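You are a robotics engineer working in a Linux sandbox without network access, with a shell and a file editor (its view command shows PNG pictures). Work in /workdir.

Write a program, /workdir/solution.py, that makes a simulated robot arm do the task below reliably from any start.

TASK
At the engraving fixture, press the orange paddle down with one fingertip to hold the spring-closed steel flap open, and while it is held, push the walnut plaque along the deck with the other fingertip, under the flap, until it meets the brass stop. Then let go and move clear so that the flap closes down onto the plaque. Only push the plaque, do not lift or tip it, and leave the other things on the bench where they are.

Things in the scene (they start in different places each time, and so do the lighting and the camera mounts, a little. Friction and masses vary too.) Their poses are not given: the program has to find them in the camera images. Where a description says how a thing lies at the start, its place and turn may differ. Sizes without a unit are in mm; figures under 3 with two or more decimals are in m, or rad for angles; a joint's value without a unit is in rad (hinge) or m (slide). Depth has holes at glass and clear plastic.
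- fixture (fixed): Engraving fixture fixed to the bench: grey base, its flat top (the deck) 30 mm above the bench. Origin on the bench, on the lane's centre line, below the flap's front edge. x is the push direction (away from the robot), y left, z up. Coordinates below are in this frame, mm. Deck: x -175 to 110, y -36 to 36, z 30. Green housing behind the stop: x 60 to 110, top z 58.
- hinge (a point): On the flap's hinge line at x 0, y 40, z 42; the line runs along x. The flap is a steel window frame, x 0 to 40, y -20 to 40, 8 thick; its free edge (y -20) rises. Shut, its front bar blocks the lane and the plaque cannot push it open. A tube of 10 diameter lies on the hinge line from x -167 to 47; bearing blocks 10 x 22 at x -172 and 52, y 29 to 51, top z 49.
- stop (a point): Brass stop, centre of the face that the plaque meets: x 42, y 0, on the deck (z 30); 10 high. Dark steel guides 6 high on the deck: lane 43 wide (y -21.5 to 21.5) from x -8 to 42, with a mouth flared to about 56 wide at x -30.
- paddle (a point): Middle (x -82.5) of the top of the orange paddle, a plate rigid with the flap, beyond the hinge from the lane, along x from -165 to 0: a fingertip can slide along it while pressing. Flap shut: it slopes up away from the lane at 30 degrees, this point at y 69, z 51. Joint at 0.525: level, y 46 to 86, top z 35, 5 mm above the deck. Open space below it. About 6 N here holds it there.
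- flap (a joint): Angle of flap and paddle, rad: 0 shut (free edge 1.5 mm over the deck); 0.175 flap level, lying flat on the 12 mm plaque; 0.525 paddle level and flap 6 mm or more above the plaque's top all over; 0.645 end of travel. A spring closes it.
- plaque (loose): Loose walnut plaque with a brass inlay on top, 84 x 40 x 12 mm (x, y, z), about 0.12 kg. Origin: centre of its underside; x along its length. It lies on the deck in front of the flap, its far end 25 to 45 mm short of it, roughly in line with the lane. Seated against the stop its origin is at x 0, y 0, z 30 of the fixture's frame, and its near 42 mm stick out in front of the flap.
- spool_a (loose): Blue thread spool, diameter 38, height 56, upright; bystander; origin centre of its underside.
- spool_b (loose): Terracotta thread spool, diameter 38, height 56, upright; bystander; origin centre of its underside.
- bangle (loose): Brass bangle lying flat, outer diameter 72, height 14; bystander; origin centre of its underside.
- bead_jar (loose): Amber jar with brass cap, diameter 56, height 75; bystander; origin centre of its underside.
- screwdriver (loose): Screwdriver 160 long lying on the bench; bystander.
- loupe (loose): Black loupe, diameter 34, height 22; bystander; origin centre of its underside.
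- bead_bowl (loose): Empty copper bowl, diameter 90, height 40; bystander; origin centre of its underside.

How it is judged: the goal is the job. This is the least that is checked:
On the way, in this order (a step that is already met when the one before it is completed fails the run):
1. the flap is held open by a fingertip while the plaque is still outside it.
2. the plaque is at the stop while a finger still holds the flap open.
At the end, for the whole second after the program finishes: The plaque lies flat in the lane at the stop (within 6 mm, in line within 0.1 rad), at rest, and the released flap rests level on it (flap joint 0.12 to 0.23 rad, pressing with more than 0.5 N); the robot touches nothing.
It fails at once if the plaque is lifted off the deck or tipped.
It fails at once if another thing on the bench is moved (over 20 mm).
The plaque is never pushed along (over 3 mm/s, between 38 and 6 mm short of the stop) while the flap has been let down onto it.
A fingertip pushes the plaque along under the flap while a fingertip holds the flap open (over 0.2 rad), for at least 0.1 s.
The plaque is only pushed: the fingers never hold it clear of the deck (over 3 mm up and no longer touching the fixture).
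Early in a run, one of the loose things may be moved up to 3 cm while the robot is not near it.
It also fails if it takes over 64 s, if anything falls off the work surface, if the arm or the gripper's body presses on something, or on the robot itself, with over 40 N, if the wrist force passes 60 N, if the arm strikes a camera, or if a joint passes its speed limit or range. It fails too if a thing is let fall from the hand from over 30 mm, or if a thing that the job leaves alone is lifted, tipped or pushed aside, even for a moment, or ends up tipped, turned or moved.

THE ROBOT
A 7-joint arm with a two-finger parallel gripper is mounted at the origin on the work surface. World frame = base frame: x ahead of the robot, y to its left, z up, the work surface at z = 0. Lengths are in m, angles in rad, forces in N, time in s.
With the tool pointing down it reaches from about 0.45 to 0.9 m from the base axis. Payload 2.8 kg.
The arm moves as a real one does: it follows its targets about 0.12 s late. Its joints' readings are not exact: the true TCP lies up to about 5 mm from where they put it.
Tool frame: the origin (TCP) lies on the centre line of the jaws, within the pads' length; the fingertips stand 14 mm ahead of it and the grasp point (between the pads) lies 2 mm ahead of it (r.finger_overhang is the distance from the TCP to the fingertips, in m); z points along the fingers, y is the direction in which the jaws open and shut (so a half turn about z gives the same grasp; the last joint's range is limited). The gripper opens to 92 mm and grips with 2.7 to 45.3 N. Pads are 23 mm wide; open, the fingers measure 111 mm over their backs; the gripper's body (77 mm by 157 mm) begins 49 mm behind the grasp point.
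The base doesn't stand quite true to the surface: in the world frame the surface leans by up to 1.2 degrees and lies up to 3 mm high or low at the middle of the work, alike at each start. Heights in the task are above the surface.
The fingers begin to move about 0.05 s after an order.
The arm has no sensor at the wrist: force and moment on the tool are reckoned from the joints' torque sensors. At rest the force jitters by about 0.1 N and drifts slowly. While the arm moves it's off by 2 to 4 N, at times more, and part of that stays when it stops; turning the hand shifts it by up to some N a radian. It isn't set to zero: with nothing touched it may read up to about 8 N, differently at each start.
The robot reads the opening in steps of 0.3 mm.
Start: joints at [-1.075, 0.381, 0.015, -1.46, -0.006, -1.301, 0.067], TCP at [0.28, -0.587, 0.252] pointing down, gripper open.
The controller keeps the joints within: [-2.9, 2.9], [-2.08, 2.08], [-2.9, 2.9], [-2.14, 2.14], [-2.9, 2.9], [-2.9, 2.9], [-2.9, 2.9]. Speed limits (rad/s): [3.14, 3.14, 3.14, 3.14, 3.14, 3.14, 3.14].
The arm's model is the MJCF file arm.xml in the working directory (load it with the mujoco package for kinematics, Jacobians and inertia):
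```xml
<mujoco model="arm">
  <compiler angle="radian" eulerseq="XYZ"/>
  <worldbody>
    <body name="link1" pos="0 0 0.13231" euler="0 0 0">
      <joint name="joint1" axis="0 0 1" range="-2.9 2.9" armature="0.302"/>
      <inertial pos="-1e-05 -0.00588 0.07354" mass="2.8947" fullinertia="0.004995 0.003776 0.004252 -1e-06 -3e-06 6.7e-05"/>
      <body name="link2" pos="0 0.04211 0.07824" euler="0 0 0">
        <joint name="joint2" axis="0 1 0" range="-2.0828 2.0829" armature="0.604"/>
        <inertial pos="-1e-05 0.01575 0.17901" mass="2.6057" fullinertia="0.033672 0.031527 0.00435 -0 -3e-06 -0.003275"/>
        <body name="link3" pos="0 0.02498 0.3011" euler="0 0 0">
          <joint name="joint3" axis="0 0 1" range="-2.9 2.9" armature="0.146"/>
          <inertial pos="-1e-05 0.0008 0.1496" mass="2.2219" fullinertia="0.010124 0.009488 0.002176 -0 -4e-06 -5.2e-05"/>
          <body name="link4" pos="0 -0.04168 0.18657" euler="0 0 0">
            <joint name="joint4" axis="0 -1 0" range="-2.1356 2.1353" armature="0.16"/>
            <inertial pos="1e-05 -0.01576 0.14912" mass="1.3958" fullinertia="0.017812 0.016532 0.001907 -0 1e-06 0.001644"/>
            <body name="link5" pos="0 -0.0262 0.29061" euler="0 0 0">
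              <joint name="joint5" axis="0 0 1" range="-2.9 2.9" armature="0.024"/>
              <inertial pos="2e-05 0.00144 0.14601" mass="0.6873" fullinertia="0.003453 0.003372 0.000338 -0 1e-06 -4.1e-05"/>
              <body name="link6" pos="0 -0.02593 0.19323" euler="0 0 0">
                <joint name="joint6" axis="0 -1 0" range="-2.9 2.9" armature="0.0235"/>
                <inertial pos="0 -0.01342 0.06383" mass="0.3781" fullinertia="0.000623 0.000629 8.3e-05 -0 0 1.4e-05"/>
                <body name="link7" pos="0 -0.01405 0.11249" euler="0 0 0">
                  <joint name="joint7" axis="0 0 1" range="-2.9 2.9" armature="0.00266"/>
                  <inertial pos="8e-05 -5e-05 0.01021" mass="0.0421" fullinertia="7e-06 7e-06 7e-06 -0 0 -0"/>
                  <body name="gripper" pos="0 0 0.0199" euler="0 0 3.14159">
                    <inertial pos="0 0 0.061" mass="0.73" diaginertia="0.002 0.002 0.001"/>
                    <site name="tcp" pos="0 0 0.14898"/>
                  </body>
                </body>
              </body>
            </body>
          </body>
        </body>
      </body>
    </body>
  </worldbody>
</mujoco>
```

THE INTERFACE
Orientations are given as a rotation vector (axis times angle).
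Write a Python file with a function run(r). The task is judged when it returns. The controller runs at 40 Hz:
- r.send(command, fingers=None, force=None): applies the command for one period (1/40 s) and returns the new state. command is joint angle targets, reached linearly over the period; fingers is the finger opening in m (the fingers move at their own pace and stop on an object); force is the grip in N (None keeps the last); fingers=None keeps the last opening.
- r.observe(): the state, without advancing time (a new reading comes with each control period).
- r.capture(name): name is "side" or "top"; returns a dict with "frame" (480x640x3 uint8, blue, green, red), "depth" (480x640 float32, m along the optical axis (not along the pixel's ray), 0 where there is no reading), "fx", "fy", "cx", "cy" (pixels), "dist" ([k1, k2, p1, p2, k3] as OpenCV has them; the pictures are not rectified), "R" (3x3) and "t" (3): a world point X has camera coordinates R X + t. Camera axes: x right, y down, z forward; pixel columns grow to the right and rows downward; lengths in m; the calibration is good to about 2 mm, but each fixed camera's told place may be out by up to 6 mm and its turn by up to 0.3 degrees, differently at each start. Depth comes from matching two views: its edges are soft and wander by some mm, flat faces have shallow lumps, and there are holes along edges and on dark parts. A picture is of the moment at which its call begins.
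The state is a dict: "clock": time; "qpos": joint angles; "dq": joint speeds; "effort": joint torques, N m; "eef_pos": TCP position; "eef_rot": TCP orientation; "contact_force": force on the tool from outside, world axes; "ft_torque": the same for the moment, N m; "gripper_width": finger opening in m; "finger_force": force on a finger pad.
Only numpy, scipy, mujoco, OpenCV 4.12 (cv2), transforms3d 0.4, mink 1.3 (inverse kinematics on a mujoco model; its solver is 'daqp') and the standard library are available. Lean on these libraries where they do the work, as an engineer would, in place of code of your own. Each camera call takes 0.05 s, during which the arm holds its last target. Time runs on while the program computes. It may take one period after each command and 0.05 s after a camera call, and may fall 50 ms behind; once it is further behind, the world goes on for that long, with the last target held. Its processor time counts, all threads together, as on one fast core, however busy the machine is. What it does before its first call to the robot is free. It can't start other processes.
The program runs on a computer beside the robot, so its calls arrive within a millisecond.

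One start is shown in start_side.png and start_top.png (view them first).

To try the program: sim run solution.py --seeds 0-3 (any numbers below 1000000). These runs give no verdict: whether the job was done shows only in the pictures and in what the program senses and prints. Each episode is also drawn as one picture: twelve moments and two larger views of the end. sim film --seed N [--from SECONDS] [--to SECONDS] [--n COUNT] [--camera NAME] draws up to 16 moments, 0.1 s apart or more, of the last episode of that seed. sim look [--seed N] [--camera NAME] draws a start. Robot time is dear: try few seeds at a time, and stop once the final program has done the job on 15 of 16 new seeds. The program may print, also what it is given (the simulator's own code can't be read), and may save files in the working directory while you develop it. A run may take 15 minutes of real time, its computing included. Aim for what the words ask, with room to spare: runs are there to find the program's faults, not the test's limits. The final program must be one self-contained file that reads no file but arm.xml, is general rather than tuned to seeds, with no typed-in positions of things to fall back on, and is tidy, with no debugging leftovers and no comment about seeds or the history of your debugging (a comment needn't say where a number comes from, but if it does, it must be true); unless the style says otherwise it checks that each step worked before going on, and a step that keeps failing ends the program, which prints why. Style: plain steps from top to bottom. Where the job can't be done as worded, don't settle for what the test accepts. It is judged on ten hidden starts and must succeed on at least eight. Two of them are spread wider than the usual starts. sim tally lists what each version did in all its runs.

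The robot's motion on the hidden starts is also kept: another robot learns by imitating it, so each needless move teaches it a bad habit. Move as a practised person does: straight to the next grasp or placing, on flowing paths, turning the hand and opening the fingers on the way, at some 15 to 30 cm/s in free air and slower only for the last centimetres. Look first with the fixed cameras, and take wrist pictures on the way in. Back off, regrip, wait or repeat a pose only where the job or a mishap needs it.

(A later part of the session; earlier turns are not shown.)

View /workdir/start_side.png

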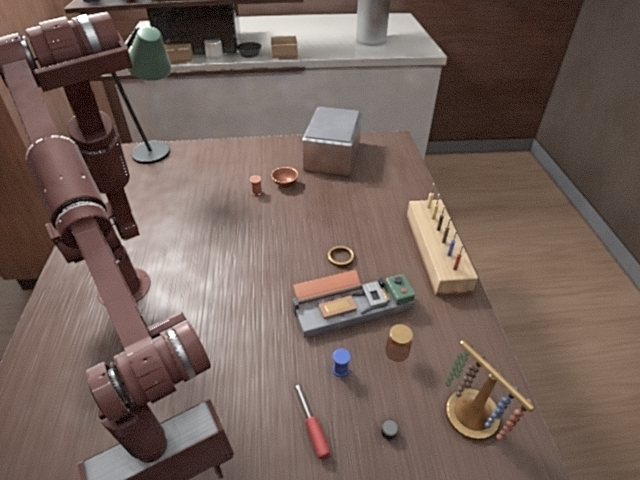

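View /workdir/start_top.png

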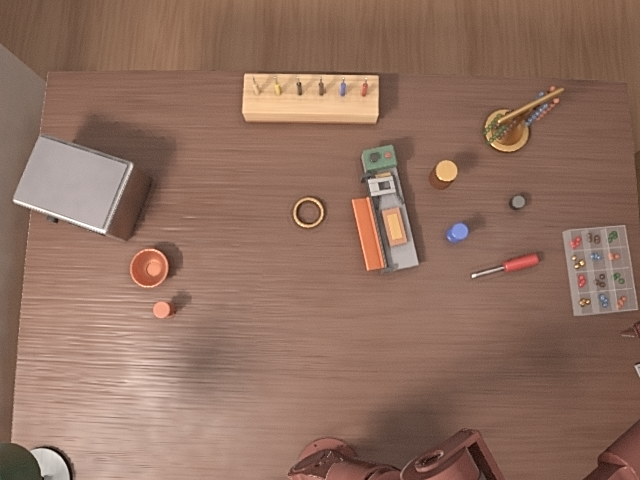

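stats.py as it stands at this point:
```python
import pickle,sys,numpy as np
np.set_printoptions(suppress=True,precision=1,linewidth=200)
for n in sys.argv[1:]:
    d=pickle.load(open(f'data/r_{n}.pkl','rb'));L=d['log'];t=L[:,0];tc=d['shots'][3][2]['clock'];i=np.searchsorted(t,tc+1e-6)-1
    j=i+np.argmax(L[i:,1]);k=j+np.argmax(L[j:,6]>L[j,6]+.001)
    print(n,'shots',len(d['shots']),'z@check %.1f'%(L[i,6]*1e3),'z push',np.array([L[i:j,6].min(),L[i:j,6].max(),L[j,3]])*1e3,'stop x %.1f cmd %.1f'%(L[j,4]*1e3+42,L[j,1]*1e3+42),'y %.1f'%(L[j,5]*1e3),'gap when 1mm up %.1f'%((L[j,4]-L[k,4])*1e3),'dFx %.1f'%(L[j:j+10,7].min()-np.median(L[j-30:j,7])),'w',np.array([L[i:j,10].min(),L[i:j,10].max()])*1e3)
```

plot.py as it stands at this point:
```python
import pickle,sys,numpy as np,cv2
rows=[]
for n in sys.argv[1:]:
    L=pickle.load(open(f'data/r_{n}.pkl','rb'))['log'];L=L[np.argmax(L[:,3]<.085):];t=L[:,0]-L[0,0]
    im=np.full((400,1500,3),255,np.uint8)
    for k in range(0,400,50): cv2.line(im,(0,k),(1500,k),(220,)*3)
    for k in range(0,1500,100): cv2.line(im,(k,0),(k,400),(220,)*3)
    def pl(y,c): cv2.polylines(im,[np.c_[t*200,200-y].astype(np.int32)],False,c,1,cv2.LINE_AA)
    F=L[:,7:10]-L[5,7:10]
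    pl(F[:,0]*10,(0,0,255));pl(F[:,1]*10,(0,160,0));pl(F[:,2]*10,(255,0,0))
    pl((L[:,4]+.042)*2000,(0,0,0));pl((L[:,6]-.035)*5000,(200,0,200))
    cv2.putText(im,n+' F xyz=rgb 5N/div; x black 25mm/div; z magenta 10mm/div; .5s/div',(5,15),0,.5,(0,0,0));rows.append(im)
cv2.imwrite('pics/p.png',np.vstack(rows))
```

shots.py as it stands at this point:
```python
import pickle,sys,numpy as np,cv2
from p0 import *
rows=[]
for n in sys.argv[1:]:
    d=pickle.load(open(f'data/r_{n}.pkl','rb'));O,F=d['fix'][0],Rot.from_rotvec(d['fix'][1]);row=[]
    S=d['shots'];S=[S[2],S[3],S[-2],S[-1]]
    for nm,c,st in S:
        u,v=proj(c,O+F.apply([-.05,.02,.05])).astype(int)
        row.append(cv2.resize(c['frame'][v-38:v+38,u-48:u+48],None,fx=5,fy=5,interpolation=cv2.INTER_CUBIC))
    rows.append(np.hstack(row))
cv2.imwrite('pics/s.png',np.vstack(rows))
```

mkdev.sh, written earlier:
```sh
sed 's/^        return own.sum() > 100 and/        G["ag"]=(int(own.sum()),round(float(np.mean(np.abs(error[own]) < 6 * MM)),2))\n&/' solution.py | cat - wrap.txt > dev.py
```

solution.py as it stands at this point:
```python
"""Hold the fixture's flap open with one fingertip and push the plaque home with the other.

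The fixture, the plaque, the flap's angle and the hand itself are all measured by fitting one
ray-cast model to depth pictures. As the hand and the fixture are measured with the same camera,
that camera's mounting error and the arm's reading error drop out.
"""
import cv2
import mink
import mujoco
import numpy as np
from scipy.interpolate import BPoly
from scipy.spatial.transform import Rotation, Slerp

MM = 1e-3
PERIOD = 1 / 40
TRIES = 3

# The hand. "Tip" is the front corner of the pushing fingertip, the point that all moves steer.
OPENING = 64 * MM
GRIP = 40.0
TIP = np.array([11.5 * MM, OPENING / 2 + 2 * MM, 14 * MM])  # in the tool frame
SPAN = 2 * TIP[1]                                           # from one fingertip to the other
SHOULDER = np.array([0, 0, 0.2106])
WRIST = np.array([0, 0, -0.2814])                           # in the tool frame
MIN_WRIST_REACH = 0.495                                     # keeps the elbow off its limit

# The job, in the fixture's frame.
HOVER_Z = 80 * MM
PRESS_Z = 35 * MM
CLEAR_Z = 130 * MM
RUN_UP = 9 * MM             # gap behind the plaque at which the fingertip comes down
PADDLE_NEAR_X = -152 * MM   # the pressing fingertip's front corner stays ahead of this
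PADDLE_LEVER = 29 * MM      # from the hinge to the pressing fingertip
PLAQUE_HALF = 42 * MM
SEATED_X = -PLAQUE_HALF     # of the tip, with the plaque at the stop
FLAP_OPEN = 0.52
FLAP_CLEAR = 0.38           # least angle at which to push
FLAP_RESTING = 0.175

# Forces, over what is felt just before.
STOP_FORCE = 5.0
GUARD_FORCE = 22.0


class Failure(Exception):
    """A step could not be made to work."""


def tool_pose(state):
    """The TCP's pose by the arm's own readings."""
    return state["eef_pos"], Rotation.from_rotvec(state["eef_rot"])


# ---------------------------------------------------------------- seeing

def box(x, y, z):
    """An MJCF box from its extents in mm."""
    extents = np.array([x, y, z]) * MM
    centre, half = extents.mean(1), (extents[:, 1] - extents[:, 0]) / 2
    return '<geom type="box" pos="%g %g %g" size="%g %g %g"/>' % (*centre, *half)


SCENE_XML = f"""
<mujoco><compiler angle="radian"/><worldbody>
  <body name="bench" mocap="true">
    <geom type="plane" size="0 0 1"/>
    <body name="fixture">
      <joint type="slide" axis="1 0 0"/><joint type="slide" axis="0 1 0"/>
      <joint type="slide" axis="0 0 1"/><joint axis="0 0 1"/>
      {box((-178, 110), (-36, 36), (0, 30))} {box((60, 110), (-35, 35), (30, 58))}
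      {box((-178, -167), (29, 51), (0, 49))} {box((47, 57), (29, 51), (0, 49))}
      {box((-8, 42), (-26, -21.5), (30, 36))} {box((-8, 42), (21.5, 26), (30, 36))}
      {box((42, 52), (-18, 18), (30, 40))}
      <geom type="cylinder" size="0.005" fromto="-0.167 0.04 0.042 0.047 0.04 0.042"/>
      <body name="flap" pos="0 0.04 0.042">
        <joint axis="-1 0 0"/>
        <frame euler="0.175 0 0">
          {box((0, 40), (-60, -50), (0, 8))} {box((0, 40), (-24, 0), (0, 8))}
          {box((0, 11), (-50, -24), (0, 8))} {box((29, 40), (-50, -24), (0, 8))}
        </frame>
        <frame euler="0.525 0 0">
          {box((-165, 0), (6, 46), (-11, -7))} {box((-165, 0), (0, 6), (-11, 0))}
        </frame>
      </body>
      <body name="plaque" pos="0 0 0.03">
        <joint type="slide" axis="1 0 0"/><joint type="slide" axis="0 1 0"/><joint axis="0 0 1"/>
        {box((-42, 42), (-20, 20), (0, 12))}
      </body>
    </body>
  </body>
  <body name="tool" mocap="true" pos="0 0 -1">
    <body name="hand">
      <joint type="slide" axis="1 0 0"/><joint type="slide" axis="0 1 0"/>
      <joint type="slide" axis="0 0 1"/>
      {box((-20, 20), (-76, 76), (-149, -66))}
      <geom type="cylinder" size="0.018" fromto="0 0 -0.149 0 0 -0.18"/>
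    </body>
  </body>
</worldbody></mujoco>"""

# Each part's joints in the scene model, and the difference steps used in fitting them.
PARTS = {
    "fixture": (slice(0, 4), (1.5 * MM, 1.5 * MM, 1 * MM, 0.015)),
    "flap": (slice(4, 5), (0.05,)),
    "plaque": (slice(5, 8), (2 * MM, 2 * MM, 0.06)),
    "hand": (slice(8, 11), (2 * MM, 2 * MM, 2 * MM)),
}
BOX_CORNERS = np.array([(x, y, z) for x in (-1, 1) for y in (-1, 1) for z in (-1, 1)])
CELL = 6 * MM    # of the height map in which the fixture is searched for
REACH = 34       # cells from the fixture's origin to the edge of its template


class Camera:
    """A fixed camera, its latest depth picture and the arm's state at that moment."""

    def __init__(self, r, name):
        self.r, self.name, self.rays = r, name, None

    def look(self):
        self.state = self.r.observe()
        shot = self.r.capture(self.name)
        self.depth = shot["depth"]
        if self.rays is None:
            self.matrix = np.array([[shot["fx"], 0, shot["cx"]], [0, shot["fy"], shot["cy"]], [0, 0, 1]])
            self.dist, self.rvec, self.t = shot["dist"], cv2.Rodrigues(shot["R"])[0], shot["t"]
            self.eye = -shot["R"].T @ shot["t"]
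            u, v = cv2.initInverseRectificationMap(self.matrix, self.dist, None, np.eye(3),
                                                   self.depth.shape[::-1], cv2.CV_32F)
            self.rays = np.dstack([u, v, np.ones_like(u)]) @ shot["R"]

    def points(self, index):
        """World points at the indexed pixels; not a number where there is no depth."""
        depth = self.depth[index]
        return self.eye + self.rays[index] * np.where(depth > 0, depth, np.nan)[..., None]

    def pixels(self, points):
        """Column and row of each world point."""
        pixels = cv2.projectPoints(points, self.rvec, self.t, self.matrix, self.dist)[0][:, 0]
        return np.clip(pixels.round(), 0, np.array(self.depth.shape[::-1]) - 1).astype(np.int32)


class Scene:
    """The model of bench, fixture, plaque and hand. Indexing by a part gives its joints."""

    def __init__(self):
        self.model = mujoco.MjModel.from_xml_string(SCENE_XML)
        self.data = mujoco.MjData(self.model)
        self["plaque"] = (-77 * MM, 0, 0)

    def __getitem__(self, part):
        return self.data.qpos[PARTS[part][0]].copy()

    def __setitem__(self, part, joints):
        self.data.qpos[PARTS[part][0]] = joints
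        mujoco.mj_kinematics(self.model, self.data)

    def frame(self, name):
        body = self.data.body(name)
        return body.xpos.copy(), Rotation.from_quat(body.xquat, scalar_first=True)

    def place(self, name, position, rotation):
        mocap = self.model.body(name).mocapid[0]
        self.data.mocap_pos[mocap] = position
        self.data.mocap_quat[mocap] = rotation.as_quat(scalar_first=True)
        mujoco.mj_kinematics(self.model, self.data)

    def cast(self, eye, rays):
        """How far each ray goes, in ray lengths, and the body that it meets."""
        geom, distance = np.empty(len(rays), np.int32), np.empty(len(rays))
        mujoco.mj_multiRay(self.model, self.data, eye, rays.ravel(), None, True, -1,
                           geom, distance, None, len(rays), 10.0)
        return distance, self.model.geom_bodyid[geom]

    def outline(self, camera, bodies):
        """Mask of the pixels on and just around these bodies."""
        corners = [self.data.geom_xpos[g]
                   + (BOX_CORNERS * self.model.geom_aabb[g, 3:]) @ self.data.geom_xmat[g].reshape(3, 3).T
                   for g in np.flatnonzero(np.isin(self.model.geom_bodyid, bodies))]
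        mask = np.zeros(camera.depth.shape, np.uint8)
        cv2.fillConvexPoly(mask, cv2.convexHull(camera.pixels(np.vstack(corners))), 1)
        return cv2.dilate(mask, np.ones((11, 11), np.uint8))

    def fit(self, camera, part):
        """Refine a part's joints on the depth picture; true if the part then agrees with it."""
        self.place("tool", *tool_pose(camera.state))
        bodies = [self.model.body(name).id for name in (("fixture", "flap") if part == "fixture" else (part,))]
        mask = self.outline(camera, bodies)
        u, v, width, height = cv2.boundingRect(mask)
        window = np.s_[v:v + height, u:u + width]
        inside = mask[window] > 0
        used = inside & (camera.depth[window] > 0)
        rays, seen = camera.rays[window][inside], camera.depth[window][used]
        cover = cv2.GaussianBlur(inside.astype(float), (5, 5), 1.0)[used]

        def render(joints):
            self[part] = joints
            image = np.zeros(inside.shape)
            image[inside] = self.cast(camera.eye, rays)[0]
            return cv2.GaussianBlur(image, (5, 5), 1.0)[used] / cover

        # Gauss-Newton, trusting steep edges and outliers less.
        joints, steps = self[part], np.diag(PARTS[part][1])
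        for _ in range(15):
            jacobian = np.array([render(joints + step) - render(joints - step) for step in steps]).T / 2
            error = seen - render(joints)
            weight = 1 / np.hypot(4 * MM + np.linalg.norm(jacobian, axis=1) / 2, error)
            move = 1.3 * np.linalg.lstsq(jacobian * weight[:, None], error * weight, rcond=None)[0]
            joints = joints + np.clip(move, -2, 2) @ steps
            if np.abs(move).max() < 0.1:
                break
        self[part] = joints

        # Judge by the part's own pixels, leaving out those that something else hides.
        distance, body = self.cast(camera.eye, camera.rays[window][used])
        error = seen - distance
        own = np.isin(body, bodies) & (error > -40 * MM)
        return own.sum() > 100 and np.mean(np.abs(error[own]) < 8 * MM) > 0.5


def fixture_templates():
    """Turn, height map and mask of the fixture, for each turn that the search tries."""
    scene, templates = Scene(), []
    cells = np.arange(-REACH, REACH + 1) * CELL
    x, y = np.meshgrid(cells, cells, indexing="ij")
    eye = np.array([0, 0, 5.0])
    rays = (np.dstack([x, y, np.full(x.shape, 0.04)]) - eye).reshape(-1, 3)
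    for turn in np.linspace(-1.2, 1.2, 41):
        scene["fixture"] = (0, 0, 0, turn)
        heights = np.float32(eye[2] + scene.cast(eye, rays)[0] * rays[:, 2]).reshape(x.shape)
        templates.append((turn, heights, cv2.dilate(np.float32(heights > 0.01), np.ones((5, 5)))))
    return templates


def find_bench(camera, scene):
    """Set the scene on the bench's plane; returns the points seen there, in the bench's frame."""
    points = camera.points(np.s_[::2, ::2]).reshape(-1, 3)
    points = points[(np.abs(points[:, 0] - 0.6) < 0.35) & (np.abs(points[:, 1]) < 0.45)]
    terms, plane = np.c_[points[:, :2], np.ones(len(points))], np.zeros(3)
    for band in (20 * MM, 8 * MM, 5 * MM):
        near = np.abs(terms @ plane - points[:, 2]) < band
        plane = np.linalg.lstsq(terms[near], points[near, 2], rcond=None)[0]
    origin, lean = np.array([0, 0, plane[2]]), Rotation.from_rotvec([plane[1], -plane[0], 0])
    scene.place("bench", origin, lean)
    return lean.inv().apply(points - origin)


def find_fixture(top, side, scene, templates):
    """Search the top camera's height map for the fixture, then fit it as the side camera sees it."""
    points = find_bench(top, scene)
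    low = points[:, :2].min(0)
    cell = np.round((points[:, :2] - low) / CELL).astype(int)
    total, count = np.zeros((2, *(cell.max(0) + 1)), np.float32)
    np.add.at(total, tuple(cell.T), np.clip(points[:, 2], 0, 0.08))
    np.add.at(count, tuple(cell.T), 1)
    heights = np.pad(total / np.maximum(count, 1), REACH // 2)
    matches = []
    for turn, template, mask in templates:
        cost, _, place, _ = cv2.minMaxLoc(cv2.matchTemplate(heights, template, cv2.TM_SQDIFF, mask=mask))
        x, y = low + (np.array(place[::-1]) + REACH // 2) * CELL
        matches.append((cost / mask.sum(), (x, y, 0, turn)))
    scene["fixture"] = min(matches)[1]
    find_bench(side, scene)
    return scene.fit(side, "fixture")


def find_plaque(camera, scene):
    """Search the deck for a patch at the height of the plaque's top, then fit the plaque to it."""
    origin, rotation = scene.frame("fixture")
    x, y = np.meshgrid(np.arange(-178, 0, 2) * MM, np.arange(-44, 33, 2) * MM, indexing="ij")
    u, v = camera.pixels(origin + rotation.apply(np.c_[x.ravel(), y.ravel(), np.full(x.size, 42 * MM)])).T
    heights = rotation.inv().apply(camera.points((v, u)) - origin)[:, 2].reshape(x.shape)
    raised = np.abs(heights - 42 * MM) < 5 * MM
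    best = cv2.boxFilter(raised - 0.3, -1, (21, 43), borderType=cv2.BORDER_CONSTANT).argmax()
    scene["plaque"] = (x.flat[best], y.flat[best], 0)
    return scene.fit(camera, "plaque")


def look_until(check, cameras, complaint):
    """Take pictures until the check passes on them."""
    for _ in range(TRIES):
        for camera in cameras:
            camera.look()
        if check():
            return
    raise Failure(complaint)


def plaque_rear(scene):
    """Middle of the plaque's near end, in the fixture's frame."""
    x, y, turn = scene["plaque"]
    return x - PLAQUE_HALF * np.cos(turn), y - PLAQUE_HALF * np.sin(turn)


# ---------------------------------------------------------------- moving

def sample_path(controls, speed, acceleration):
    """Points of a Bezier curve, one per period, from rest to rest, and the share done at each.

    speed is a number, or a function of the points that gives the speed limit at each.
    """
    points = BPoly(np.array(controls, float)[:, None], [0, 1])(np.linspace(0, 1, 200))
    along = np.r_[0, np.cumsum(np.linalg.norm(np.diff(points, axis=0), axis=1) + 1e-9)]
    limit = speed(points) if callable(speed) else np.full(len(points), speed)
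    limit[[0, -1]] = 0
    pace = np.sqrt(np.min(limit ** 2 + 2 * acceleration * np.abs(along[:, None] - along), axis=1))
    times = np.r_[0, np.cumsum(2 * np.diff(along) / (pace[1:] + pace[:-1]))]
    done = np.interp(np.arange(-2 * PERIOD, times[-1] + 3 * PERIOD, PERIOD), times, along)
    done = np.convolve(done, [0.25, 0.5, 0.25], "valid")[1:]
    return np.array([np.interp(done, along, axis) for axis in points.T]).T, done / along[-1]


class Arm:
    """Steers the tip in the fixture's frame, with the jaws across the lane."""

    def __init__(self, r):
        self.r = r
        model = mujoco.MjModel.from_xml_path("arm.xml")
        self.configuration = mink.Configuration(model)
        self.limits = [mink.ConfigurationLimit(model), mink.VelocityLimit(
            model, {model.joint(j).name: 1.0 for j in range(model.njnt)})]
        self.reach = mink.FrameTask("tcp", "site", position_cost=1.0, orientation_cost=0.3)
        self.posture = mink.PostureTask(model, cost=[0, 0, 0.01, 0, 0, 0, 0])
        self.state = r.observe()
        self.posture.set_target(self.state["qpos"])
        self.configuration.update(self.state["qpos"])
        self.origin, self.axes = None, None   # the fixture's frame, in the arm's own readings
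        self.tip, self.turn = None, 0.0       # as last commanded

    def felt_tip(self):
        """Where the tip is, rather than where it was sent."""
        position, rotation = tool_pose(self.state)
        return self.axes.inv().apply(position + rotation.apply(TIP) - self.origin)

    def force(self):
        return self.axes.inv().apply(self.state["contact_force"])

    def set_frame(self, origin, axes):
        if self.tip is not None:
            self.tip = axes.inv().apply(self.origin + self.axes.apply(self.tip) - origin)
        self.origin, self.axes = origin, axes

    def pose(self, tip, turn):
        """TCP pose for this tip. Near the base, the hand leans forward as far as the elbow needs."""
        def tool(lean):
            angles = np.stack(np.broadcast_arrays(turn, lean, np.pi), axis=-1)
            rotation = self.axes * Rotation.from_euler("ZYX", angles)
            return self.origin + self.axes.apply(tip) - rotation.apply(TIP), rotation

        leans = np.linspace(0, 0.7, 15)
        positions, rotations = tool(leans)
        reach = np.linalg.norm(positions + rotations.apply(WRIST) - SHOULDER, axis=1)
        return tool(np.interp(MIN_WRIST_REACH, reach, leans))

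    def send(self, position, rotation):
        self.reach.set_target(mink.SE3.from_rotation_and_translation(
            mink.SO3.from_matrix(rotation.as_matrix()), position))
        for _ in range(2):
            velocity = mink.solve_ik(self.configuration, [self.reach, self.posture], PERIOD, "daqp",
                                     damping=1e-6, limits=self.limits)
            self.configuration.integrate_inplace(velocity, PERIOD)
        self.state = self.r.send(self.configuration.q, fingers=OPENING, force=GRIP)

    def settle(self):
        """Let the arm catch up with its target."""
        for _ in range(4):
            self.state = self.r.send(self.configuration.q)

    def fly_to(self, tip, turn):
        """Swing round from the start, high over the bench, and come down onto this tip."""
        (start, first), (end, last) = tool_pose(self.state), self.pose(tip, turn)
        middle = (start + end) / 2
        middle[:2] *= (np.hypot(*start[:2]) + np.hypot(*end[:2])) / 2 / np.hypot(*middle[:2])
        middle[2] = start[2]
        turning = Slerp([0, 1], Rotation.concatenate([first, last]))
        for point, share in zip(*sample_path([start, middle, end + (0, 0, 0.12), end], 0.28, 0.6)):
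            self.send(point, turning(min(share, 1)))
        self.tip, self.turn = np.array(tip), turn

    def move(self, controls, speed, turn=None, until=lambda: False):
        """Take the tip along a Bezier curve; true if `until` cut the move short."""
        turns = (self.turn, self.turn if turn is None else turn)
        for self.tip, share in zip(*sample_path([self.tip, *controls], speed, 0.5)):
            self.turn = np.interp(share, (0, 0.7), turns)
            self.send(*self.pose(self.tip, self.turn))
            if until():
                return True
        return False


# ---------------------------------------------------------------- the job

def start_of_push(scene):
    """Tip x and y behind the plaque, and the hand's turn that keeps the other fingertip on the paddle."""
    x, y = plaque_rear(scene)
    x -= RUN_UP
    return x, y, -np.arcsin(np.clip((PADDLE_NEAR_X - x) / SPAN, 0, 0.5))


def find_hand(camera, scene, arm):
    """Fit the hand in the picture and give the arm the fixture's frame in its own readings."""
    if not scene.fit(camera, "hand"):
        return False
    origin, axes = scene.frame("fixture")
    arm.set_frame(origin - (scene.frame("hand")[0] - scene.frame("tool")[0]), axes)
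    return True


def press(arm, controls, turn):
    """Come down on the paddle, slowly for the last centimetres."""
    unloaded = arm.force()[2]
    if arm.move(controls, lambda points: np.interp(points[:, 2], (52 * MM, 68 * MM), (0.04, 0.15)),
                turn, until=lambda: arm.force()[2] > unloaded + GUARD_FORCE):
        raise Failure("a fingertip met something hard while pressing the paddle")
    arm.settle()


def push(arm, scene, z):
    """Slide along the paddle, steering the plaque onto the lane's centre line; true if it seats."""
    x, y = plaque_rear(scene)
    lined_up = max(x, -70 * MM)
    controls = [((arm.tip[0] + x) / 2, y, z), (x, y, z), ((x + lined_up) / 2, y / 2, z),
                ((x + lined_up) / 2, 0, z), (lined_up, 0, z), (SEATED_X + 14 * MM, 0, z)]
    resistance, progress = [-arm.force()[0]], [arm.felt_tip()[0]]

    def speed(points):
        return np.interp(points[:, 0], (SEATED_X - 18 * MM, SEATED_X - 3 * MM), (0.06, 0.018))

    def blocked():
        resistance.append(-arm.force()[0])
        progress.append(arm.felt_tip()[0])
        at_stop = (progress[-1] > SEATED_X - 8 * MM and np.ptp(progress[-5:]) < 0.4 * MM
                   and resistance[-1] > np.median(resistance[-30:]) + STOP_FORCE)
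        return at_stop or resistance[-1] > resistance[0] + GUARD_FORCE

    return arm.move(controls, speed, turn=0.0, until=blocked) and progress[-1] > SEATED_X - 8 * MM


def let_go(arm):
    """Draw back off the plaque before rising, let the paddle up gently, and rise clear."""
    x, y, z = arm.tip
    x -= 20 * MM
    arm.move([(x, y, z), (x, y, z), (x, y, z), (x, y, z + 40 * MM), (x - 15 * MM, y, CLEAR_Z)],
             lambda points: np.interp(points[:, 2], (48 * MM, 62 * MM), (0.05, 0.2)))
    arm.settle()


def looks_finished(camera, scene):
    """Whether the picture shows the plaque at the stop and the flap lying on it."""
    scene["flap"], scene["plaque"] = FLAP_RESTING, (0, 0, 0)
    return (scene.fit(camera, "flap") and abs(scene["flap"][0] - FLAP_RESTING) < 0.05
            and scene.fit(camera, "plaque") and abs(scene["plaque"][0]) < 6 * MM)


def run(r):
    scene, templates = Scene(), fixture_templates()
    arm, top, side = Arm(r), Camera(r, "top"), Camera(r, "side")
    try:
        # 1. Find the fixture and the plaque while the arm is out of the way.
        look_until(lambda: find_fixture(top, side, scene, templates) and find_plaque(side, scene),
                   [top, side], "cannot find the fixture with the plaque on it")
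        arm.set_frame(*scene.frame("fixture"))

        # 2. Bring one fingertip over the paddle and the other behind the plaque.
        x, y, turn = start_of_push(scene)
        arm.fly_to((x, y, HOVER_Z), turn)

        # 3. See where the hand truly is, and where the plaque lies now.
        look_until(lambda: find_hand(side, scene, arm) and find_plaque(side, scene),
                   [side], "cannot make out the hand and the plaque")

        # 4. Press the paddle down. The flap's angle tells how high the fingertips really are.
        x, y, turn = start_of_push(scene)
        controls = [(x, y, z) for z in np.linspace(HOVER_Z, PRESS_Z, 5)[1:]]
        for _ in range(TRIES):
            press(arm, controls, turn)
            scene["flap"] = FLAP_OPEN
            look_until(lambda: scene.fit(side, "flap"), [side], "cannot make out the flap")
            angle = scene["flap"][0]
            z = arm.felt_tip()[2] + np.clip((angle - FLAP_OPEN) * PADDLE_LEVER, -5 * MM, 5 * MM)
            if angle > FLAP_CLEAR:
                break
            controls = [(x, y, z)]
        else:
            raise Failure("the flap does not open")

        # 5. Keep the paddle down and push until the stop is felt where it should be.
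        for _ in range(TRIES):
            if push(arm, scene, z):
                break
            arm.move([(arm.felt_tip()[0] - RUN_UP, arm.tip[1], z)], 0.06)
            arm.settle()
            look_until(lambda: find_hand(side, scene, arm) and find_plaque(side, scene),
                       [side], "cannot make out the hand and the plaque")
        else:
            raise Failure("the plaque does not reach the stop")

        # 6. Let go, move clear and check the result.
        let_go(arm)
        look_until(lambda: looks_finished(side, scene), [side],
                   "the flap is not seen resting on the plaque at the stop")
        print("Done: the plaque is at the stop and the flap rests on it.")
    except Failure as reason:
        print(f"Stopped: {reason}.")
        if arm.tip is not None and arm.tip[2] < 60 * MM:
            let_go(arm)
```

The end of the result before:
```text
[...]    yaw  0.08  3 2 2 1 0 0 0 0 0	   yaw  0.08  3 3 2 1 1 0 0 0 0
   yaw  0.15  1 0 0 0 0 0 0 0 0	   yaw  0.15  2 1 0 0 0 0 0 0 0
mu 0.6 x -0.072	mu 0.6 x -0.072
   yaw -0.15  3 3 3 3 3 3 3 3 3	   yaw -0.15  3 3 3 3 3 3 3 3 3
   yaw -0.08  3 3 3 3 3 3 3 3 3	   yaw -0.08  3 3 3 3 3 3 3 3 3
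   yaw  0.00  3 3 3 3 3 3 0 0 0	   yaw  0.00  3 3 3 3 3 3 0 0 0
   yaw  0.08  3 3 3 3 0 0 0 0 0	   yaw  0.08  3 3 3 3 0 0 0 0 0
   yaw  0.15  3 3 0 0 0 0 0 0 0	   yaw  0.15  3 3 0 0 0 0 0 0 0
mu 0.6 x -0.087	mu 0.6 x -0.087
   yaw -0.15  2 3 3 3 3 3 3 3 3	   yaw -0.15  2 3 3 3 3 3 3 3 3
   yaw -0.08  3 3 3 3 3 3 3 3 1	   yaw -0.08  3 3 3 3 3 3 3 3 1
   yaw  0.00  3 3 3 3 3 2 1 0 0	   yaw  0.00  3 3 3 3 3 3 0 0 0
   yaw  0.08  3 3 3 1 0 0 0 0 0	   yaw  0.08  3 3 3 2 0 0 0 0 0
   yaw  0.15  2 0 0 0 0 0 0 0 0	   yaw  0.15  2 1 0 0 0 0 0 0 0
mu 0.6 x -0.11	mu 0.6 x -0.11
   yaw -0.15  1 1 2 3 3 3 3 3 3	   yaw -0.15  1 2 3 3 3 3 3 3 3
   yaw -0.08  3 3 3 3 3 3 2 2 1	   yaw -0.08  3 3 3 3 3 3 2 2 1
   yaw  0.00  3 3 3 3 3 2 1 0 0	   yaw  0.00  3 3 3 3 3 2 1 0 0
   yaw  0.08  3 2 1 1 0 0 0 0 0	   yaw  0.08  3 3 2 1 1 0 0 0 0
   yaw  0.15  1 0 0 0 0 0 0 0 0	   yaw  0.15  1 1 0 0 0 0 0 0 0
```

```bash
cd /workdir; cat > mk.py <<'E'
import sys
s=open('/workdir/solution.py').read()
a=s.index('def plaque_rear');b=s.index('# ---------------------------------------------------------------- moving')
s=s[:a]+s[b:]
s=s.replace('''def start_of_push(scene):''','''def push_point(scene):
    """Where to touch the plaque's near end: x, y, and how far that is off the plaque's middle.

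    Pushing on the side to which the far end strays turns the far end back into the guides' mouth.
    """
    x, y, turn = scene["plaque"]
    near, far = y - PLAQUE_HALF * np.sin(turn), y + PLAQUE_HALF * np.sin(turn)
    aim = np.clip(near + np.clip(STEERING * far, -MAX_OFF_LINE, MAX_OFF_LINE), -MAX_OFF_LINE, MAX_OFF_LINE)
    return x - PLAQUE_HALF * np.cos(turn) - (aim - near) * np.sin(turn), aim, aim - near


def start_of_push(scene):''')
s=s.replace('x, y = plaque_rear(scene)\n    x -= RUN_UP','x, y, _ = push_point(scene)\n    x -= RUN_UP')
s=s.replace('FLAP_OPEN = ','STEERING = %s              # sideways shift of the push per unit that the far end strays\nMAX_OFF_LINE = 11 * MM      # keeps one fingertip well on the plaque and the other on the paddle\nFLAP_OPEN = '%sys.argv[2],1)
a=s.index('    x, y = plaque_rear(scene)');b=s.index('    resistance, progress')
s=s[:a]+'''    x, y, off_centre = push_point(scene)
    in_mouth, in_lane = max(x, -105 * MM), max(x, -70 * MM)
    controls = [(x, y, z), (x, y, z), (in_mouth, y, z), (in_lane, off_centre, z), (in_lane, off_centre, z),
                (SEATED_X + 14 * MM, off_centre, z)]
'''+s[b:]
open('/workdir/%s.py'%sys.argv[1],'w').write(s)
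E
python3 mk.py k1 1.0; python3 mk.py k2 1.5; python3 mk.py k3 2.2; for k in k1 k2 k3; do python3 t5.py $k > $k.txt & done; wait; paste a.txt k1.txt k2.txt k3.txt
```

```text
mu 0.3 x -0.072	mu 0.3 x -0.072	mu 0.3 x -0.072	mu 0.3 x -0.072
   yaw -0.15  3 3 3 3 3 3 3 3 3	   yaw -0.15  3 3 3 3 3 3 3 3 3	   yaw -0.15  3 3 3 3 3 3 3 3 3	   yaw -0.15  3 3 3 3 3 3 3 3 3
   yaw -0.08  3 3 3 3 3 3 3 3 3	   yaw -0.08  3 3 3 3 3 3 3 3 3	   yaw -0.08  3 3 3 3 3 3 3 3 3	   yaw -0.08  3 3 3 3 3 3 3 3 3
   yaw  0.00  3 3 3 3 3 3 0 0 0	   yaw  0.00  3 3 3 3 3 3 0 0 0	   yaw  0.00  3 3 3 3 3 3 0 0 0	   yaw  0.00  3 3 3 3 3 3 0 0 0
   yaw  0.08  3 3 3 3 0 0 0 0 0	   yaw  0.08  3 3 3 3 0 0 0 0 0	   yaw  0.08  3 3 3 3 0 0 0 0 0	   yaw  0.08  3 3 3 3 0 0 0 0 0
   yaw  0.15  3 3 0 0 0 0 0 0 0	   yaw  0.15  3 3 0 0 0 0 0 0 0	   yaw  0.15  3 3 0 0 0 0 0 0 0	   yaw  0.15  3 3 0 0 0 0 0 0 0
mu 0.3 x -0.087	mu 0.3 x -0.087	mu 0.3 x -0.087	mu 0.3 x -0.087
   yaw -0.15  2 3 3 3 3 3 3 3 3	   yaw -0.15  3 3 3 3 3 3 3 3 3	   yaw -0.15  3 3 3 3 3 3 3 3 3	   yaw -0.15  3 3 3 3 3 3 3 3 3
   yaw -0.08  3 3 3 3 3 3 3 2 0	   yaw -0.08  3 3 3 3 3 3 3 3 0	   yaw -0.08  3 3 3 3 3 3 3 3 0	   yaw -0.08  3 3 3 3 3 3 3 3 0
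   yaw  0.00  3 3 3 3 3 2 0 0 0	   yaw  0.00  3 3 3 3 3 3 0 0 0	   yaw  0.00  3 3 3 3 3 3 0 0 0	   yaw  0.00  3 3 3 3 3 3 0 0 0
   yaw  0.08  3 3 3 1 0 0 0 0 0	   yaw  0.08  3 3 3 3 2 0 0 0 0	   yaw  0.08  3 3 3 3 3 0 0 0 0	   yaw  0.08  3 3 3 3 3 0 0 0 0
   yaw  0.15  2 0 0 0 0 0 0 0 0	   yaw  0.15  3 2 2 2 0 0 0 0 0	   yaw  0.15  3 3 3 2 0 0 0 0 0	   yaw  0.15  3 3 3 2 0 0 0 0 0
mu 0.3 x -0.11	mu 0.3 x -0.11	mu 0.3 x -0.11	mu 0.3 x -0.11
   yaw -0.15  1 1 2 3 3 3 3 3 3	   yaw -0.15  2 2 2 3 3 3 3 3 0	   yaw -0.15  3 2 2 3 3 3 3 3 0	   yaw -0.15  3 3 2 3 3 3 3 3 0
   yaw -0.08  3 3 3 3 3 3 2 1 1	   yaw -0.08  3 3 3 3 3 3 3 0 0	   yaw -0.08  3 3 3 3 3 3 3 0 0	   yaw -0.08  2 2 3 3 3 3 3 0 0
   yaw  0.00  3 3 3 3 3 2 1 0 0	   yaw  0.00  3 3 3 3 3 3 3 0 0	   yaw  0.00  3 3 3 3 3 3 3 0 0	   yaw  0.00  3 3 3 3 3 3 3 0 0
   yaw  0.08  3 2 2 1 0 0 0 0 0	   yaw  0.08  3 3 3 3 3 3 0 0 0	   yaw  0.08  3 3 3 3 3 3 0 0 0	   yaw  0.08  2 3 3 3 3 3 0 0 0
   yaw  0.15  1 0 0 0 0 0 0 0 0	   yaw  0.15  2 2 2 2 2 2 0 0 0	   yaw  0.15  3 3 3 3 3 2 0 0 0	   yaw  0.15  3 3 3 3 3 2 0 0 0
mu 0.6 x -0.072	mu 0.6 x -0.072	mu 0.6 x -0.072	mu 0.6 x -0.072
   yaw -0.15  3 3 3 3 3 3 3 3 3	   yaw -0.15  3 3 3 3 3 3 3 3 3	   yaw -0.15  3 3 3 3 3 3 3 3 3	   yaw -0.15  3 3 3 3 3 3 3 3 3
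   yaw -0.08  3 3 3 3 3 3 3 3 3	   yaw -0.08  3 3 3 3 3 3 3 3 3	   yaw -0.08  3 3 3 3 3 3 3 3 3	   yaw -0.08  3 3 3 3 3 3 3 3 3
   yaw  0.00  3 3 3 3 3 3 0 0 0	   yaw  0.00  3 3 3 3 3 3 0 0 0	   yaw  0.00  3 3 3 3 3 3 0 0 0	   yaw  0.00  3 3 3 3 3 3 0 0 0
   yaw  0.08  3 3 3 3 0 0 0 0 0	   yaw  0.08  3 3 3 3 0 0 0 0 0	   yaw  0.08  3 3 3 3 0 0 0 0 0	   yaw  0.08  3 3 3 3 0 0 0 0 0
   yaw  0.15  3 3 0 0 0 0 0 0 0	   yaw  0.15  3 3 0 0 0 0 0 0 0	   yaw  0.15  3 3 0 0 0 0 0 0 0	   yaw  0.15  3 3 0 0 0 0 0 0 0
mu 0.6 x -0.087	mu 0.6 x -0.087	mu 0.6 x -0.087	mu 0.6 x -0.087
   yaw -0.15  2 3 3 3 3 3 3 3 3	   yaw -0.15  3 3 3 3 3 3 3 3 3	   yaw -0.15  3 3 3 3 3 3 3 3 3	   yaw -0.15  3 3 3 3 3 3 3 3 3
   yaw -0.08  3 3 3 3 3 3 3 3 1	   yaw -0.08  3 3 3 3 3 3 3 3 0	   yaw -0.08  3 3 3 3 3 3 3 3 0	   yaw -0.08  3 3 3 3 3 3 3 3 0
   yaw  0.00  3 3 3 3 3 2 1 0 0	   yaw  0.00  3 3 3 3 3 3 1 0 0	   yaw  0.00  3 3 3 3 3 3 1 0 0	   yaw  0.00  3 3 3 3 3 3 1 0 0
   yaw  0.08  3 3 3 1 0 0 0 0 0	   yaw  0.08  3 3 3 3 2 0 0 0 0	   yaw  0.08  3 3 3 3 3 0 0 0 0	   yaw  0.08  3 3 3 3 3 0 0 0 0
   yaw  0.15  2 0 0 0 0 0 0 0 0	   yaw  0.15  3 2 2 2 0 0 0 0 0	   yaw  0.15  3 3 3 2 0 0 0 0 0	   yaw  0.15  3 3 3 2 0 0 0 0 0
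mu 0.6 x -0.11	mu 0.6 x -0.11	mu 0.6 x -0.11	mu 0.6 x -0.11
   yaw -0.15  1 1 2 3 3 3 3 3 3	   yaw -0.15  2 2 2 3 3 3 3 3 0	   yaw -0.15  3 2 2 3 3 3 3 3 0	   yaw -0.15  3 3 2 3 3 3 3 3 0
   yaw -0.08  3 3 3 3 3 3 2 2 1	   yaw -0.08  3 3 3 3 3 3 3 0 0	   yaw -0.08  3 3 3 3 3 3 3 0 0	   yaw -0.08  2 2 3 3 3 3 3 0 0
   yaw  0.00  3 3 3 3 3 2 1 0 0	   yaw  0.00  3 3 3 3 3 3 3 0 0	   yaw  0.00  3 3 3 3 3 3 3 0 0	   yaw  0.00  3 3 3 3 3 3 3 0 0
   yaw  0.08  3 2 1 1 0 0 0 0 0	   yaw  0.08  3 3 3 3 3 3 0 0 0	   yaw  0.08  3 3 3 3 3 3 0 0 0	   yaw  0.08  2 3 3 3 3 3 0 0 0
   yaw  0.15  1 0 0 0 0 0 0 0 0	   yaw  0.15  2 2 2 2 2 2 0 0 0	   yaw  0.15  3 3 3 3 3 2 0 0 0	   yaw  0.15  3 3 3 3 3 2 0 0 0
```

```bash
cd /workdir; cp k2.py solution.py; python3 - <<'E'
s=open('solution.py').read()
def rep(a,b):
    global s
    assert s.count(a)==1,a
    s=s.replace(a,b)
rep('OPENING = 64','OPENING = 66');rep('MAX_OFF_LINE = 11 * MM ','MAX_OFF_LINE = 9 * MM  ')
rep('PADDLE_LEVER = 29 * MM      # from the hinge to the pressing fingertip\n','HINGE_Y = 40 * MM\n')
rep('''            angle = scene["flap"][0]
''','''            angle, lever = scene["flap"][0], y + SPAN - HINGE_Y
''');rep('* PADDLE_LEVER','* lever')
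rep('x -= 20 * MM','x -= 24 * MM');rep('(x - 15 * MM, y, CLEAR_Z)','(x - 10 * MM, y, CLEAR_Z)')
rep('abs(scene["flap"][0] - FLAP_RESTING) < 0.05','abs(scene["flap"][0] - FLAP_RESTING) < 0.055')
open('solution.py','w').write(s)
E
sh mkdev.sh; sim run dev.py --seeds 3,12 | tee out2.txt
cp dev.py dev2.py; cat >> dev2.py <<'E'
PADDLE_NEAR_X=-0.110
_move=Arm.move; N=[0]
def move(self,c,s,turn=None,until=lambda:False):
    if until.__name__=='blocked' and not N[0]:
        N[0]=1; return _move(self,c,s,turn,lambda: until() or self.tip[0]>-.085)
    return _move(self,c,s,turn,until)
Arm.move=move
E
sim run dev2.py --seeds 6 | tee -a out2.txt; N=$(grep LOG out2.txt | awk '{print $2}'); python3 stats.py $N; python3 plot.py $N; python3 shots.py $N
```

View /workdir/pics/p.png

View /workdir/pics/s.png

```text
seed 3: ran (9.6 s, 0.17 s of it while the program computed)
  peaks (forces smoothed over 0.04 s; joint_speed as a share of its limit): {'wrist_N': 14.55, 'joint_speed': 0.19}
  printed:
      t=0.28 fixture [602.6, 35.0, -0.5, 216.6] True (3738, 0.9)
      t=0.28 plaque [-80.5, -1.2, 87.4] True (465, 0.95)
      t=3.38 hand [-1.7, 1.2, 5.9] True (1602, 0.82)
      t=3.38 plaque [-82.6, -1.9, 38.8] True (468, 0.98)
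      t=4.42 flap [556.5] True (500, 0.7)
      t=8.25 flap [186.0] True (951, 0.88)
      t=8.25 plaque [3.5, 2.4, -28.9] True (284, 0.96)
    Done: the plaque is at the stop and the flap rests on it.
    LOG 7dea23
seed 12: ran (9.56 s, 0.08 s of it while the program computed)
  peaks (forces smoothed over 0.04 s; joint_speed as a share of its limit): {'wrist_N': 18.75, 'joint_speed': 0.19}
  printed:
      t=0.18 fixture [551.0, -6.6, 0.2, -195.8] True (3796, 0.9)
      t=0.18 plaque [-79.1, -1.6, -65.7] True (461, 0.96)
      t=3.28 hand [-8.8, 0.8, 1.8] True (1077, 0.83)
      t=3.28 plaque [-77.8, -1.8, -21.9] True (457, 0.92)
      t=4.41 flap [536.9] True (567, 0.75)
      t=8.21 flap [187.5] True (933, 0.87)
      t=8.21 plaque [1.7, 2.0, 55.2] True (290, 0.97)
    Done: the plaque is at the stop and the flap rests on it.
    LOG 24ca83
seed 3 drawn, picture: /workdir/pics/film_21_3.png
seed 12 drawn, picture: /workdir/pics/film_21_12.png
2 run
seed 6: ran (10.72 s, 0.23 s of it while the program computed)
  peaks (forces smoothed over 0.04 s; joint_speed as a share of its limit): {'wrist_N': 18.19, 'joint_speed': 0.2}
  printed:
      t=0.28 fixture [521.8, 125.1, -0.8, 162.9] True (3239, 0.89)
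      t=0.28 plaque [-70.3, 2.7, -28.7] True (387, 0.93)
      t=3.70 hand [0.1, -0.9, -0.6] True (1011, 0.8)
      t=3.70 plaque [-69.7, 3.5, -13.9] True (390, 0.92)
      t=4.80 flap [532.4] True (442, 0.6)
      t=6.10 hand [-0.3, -0.9, -1.2] True (1128, 0.74)
      t=6.10 plaque [-41.6, 1.5, -14.8] True (385, 0.93)
      t=9.32 flap [160.6] True (830, 0.84)
      t=9.38 plaque [-1.5, -0.9, -41.8] True (252, 0.92)
    Done: the plaque is at the stop and the flap rests on it.
    LOG 26edd1
seed 6 drawn, picture: /workdir/pics/film_22_6.png
1 run
7dea23 shots 6 z@check 37.0 z push [34.5 37.  36.5] stop x 1.0 cmd 5.2 y -0.4 gap when 1mm up 1.2 dFx -7.1 w [66. 66.]
24ca83 shots 6 z@check 36.6 z push [34.3 36.6 35.7] stop x 1.6 cmd 6.2 y -4.6 gap when 1mm up 0.5 dFx -8.0 w [66. 66.]
26edd1 shots 7 z@check 36.8 z push [34.5 37.5 35.6] stop x -0.1 cmd 4.4 y 0.9 gap when 1mm up 0.3 dFx -8.3 w [66. 66.]
```

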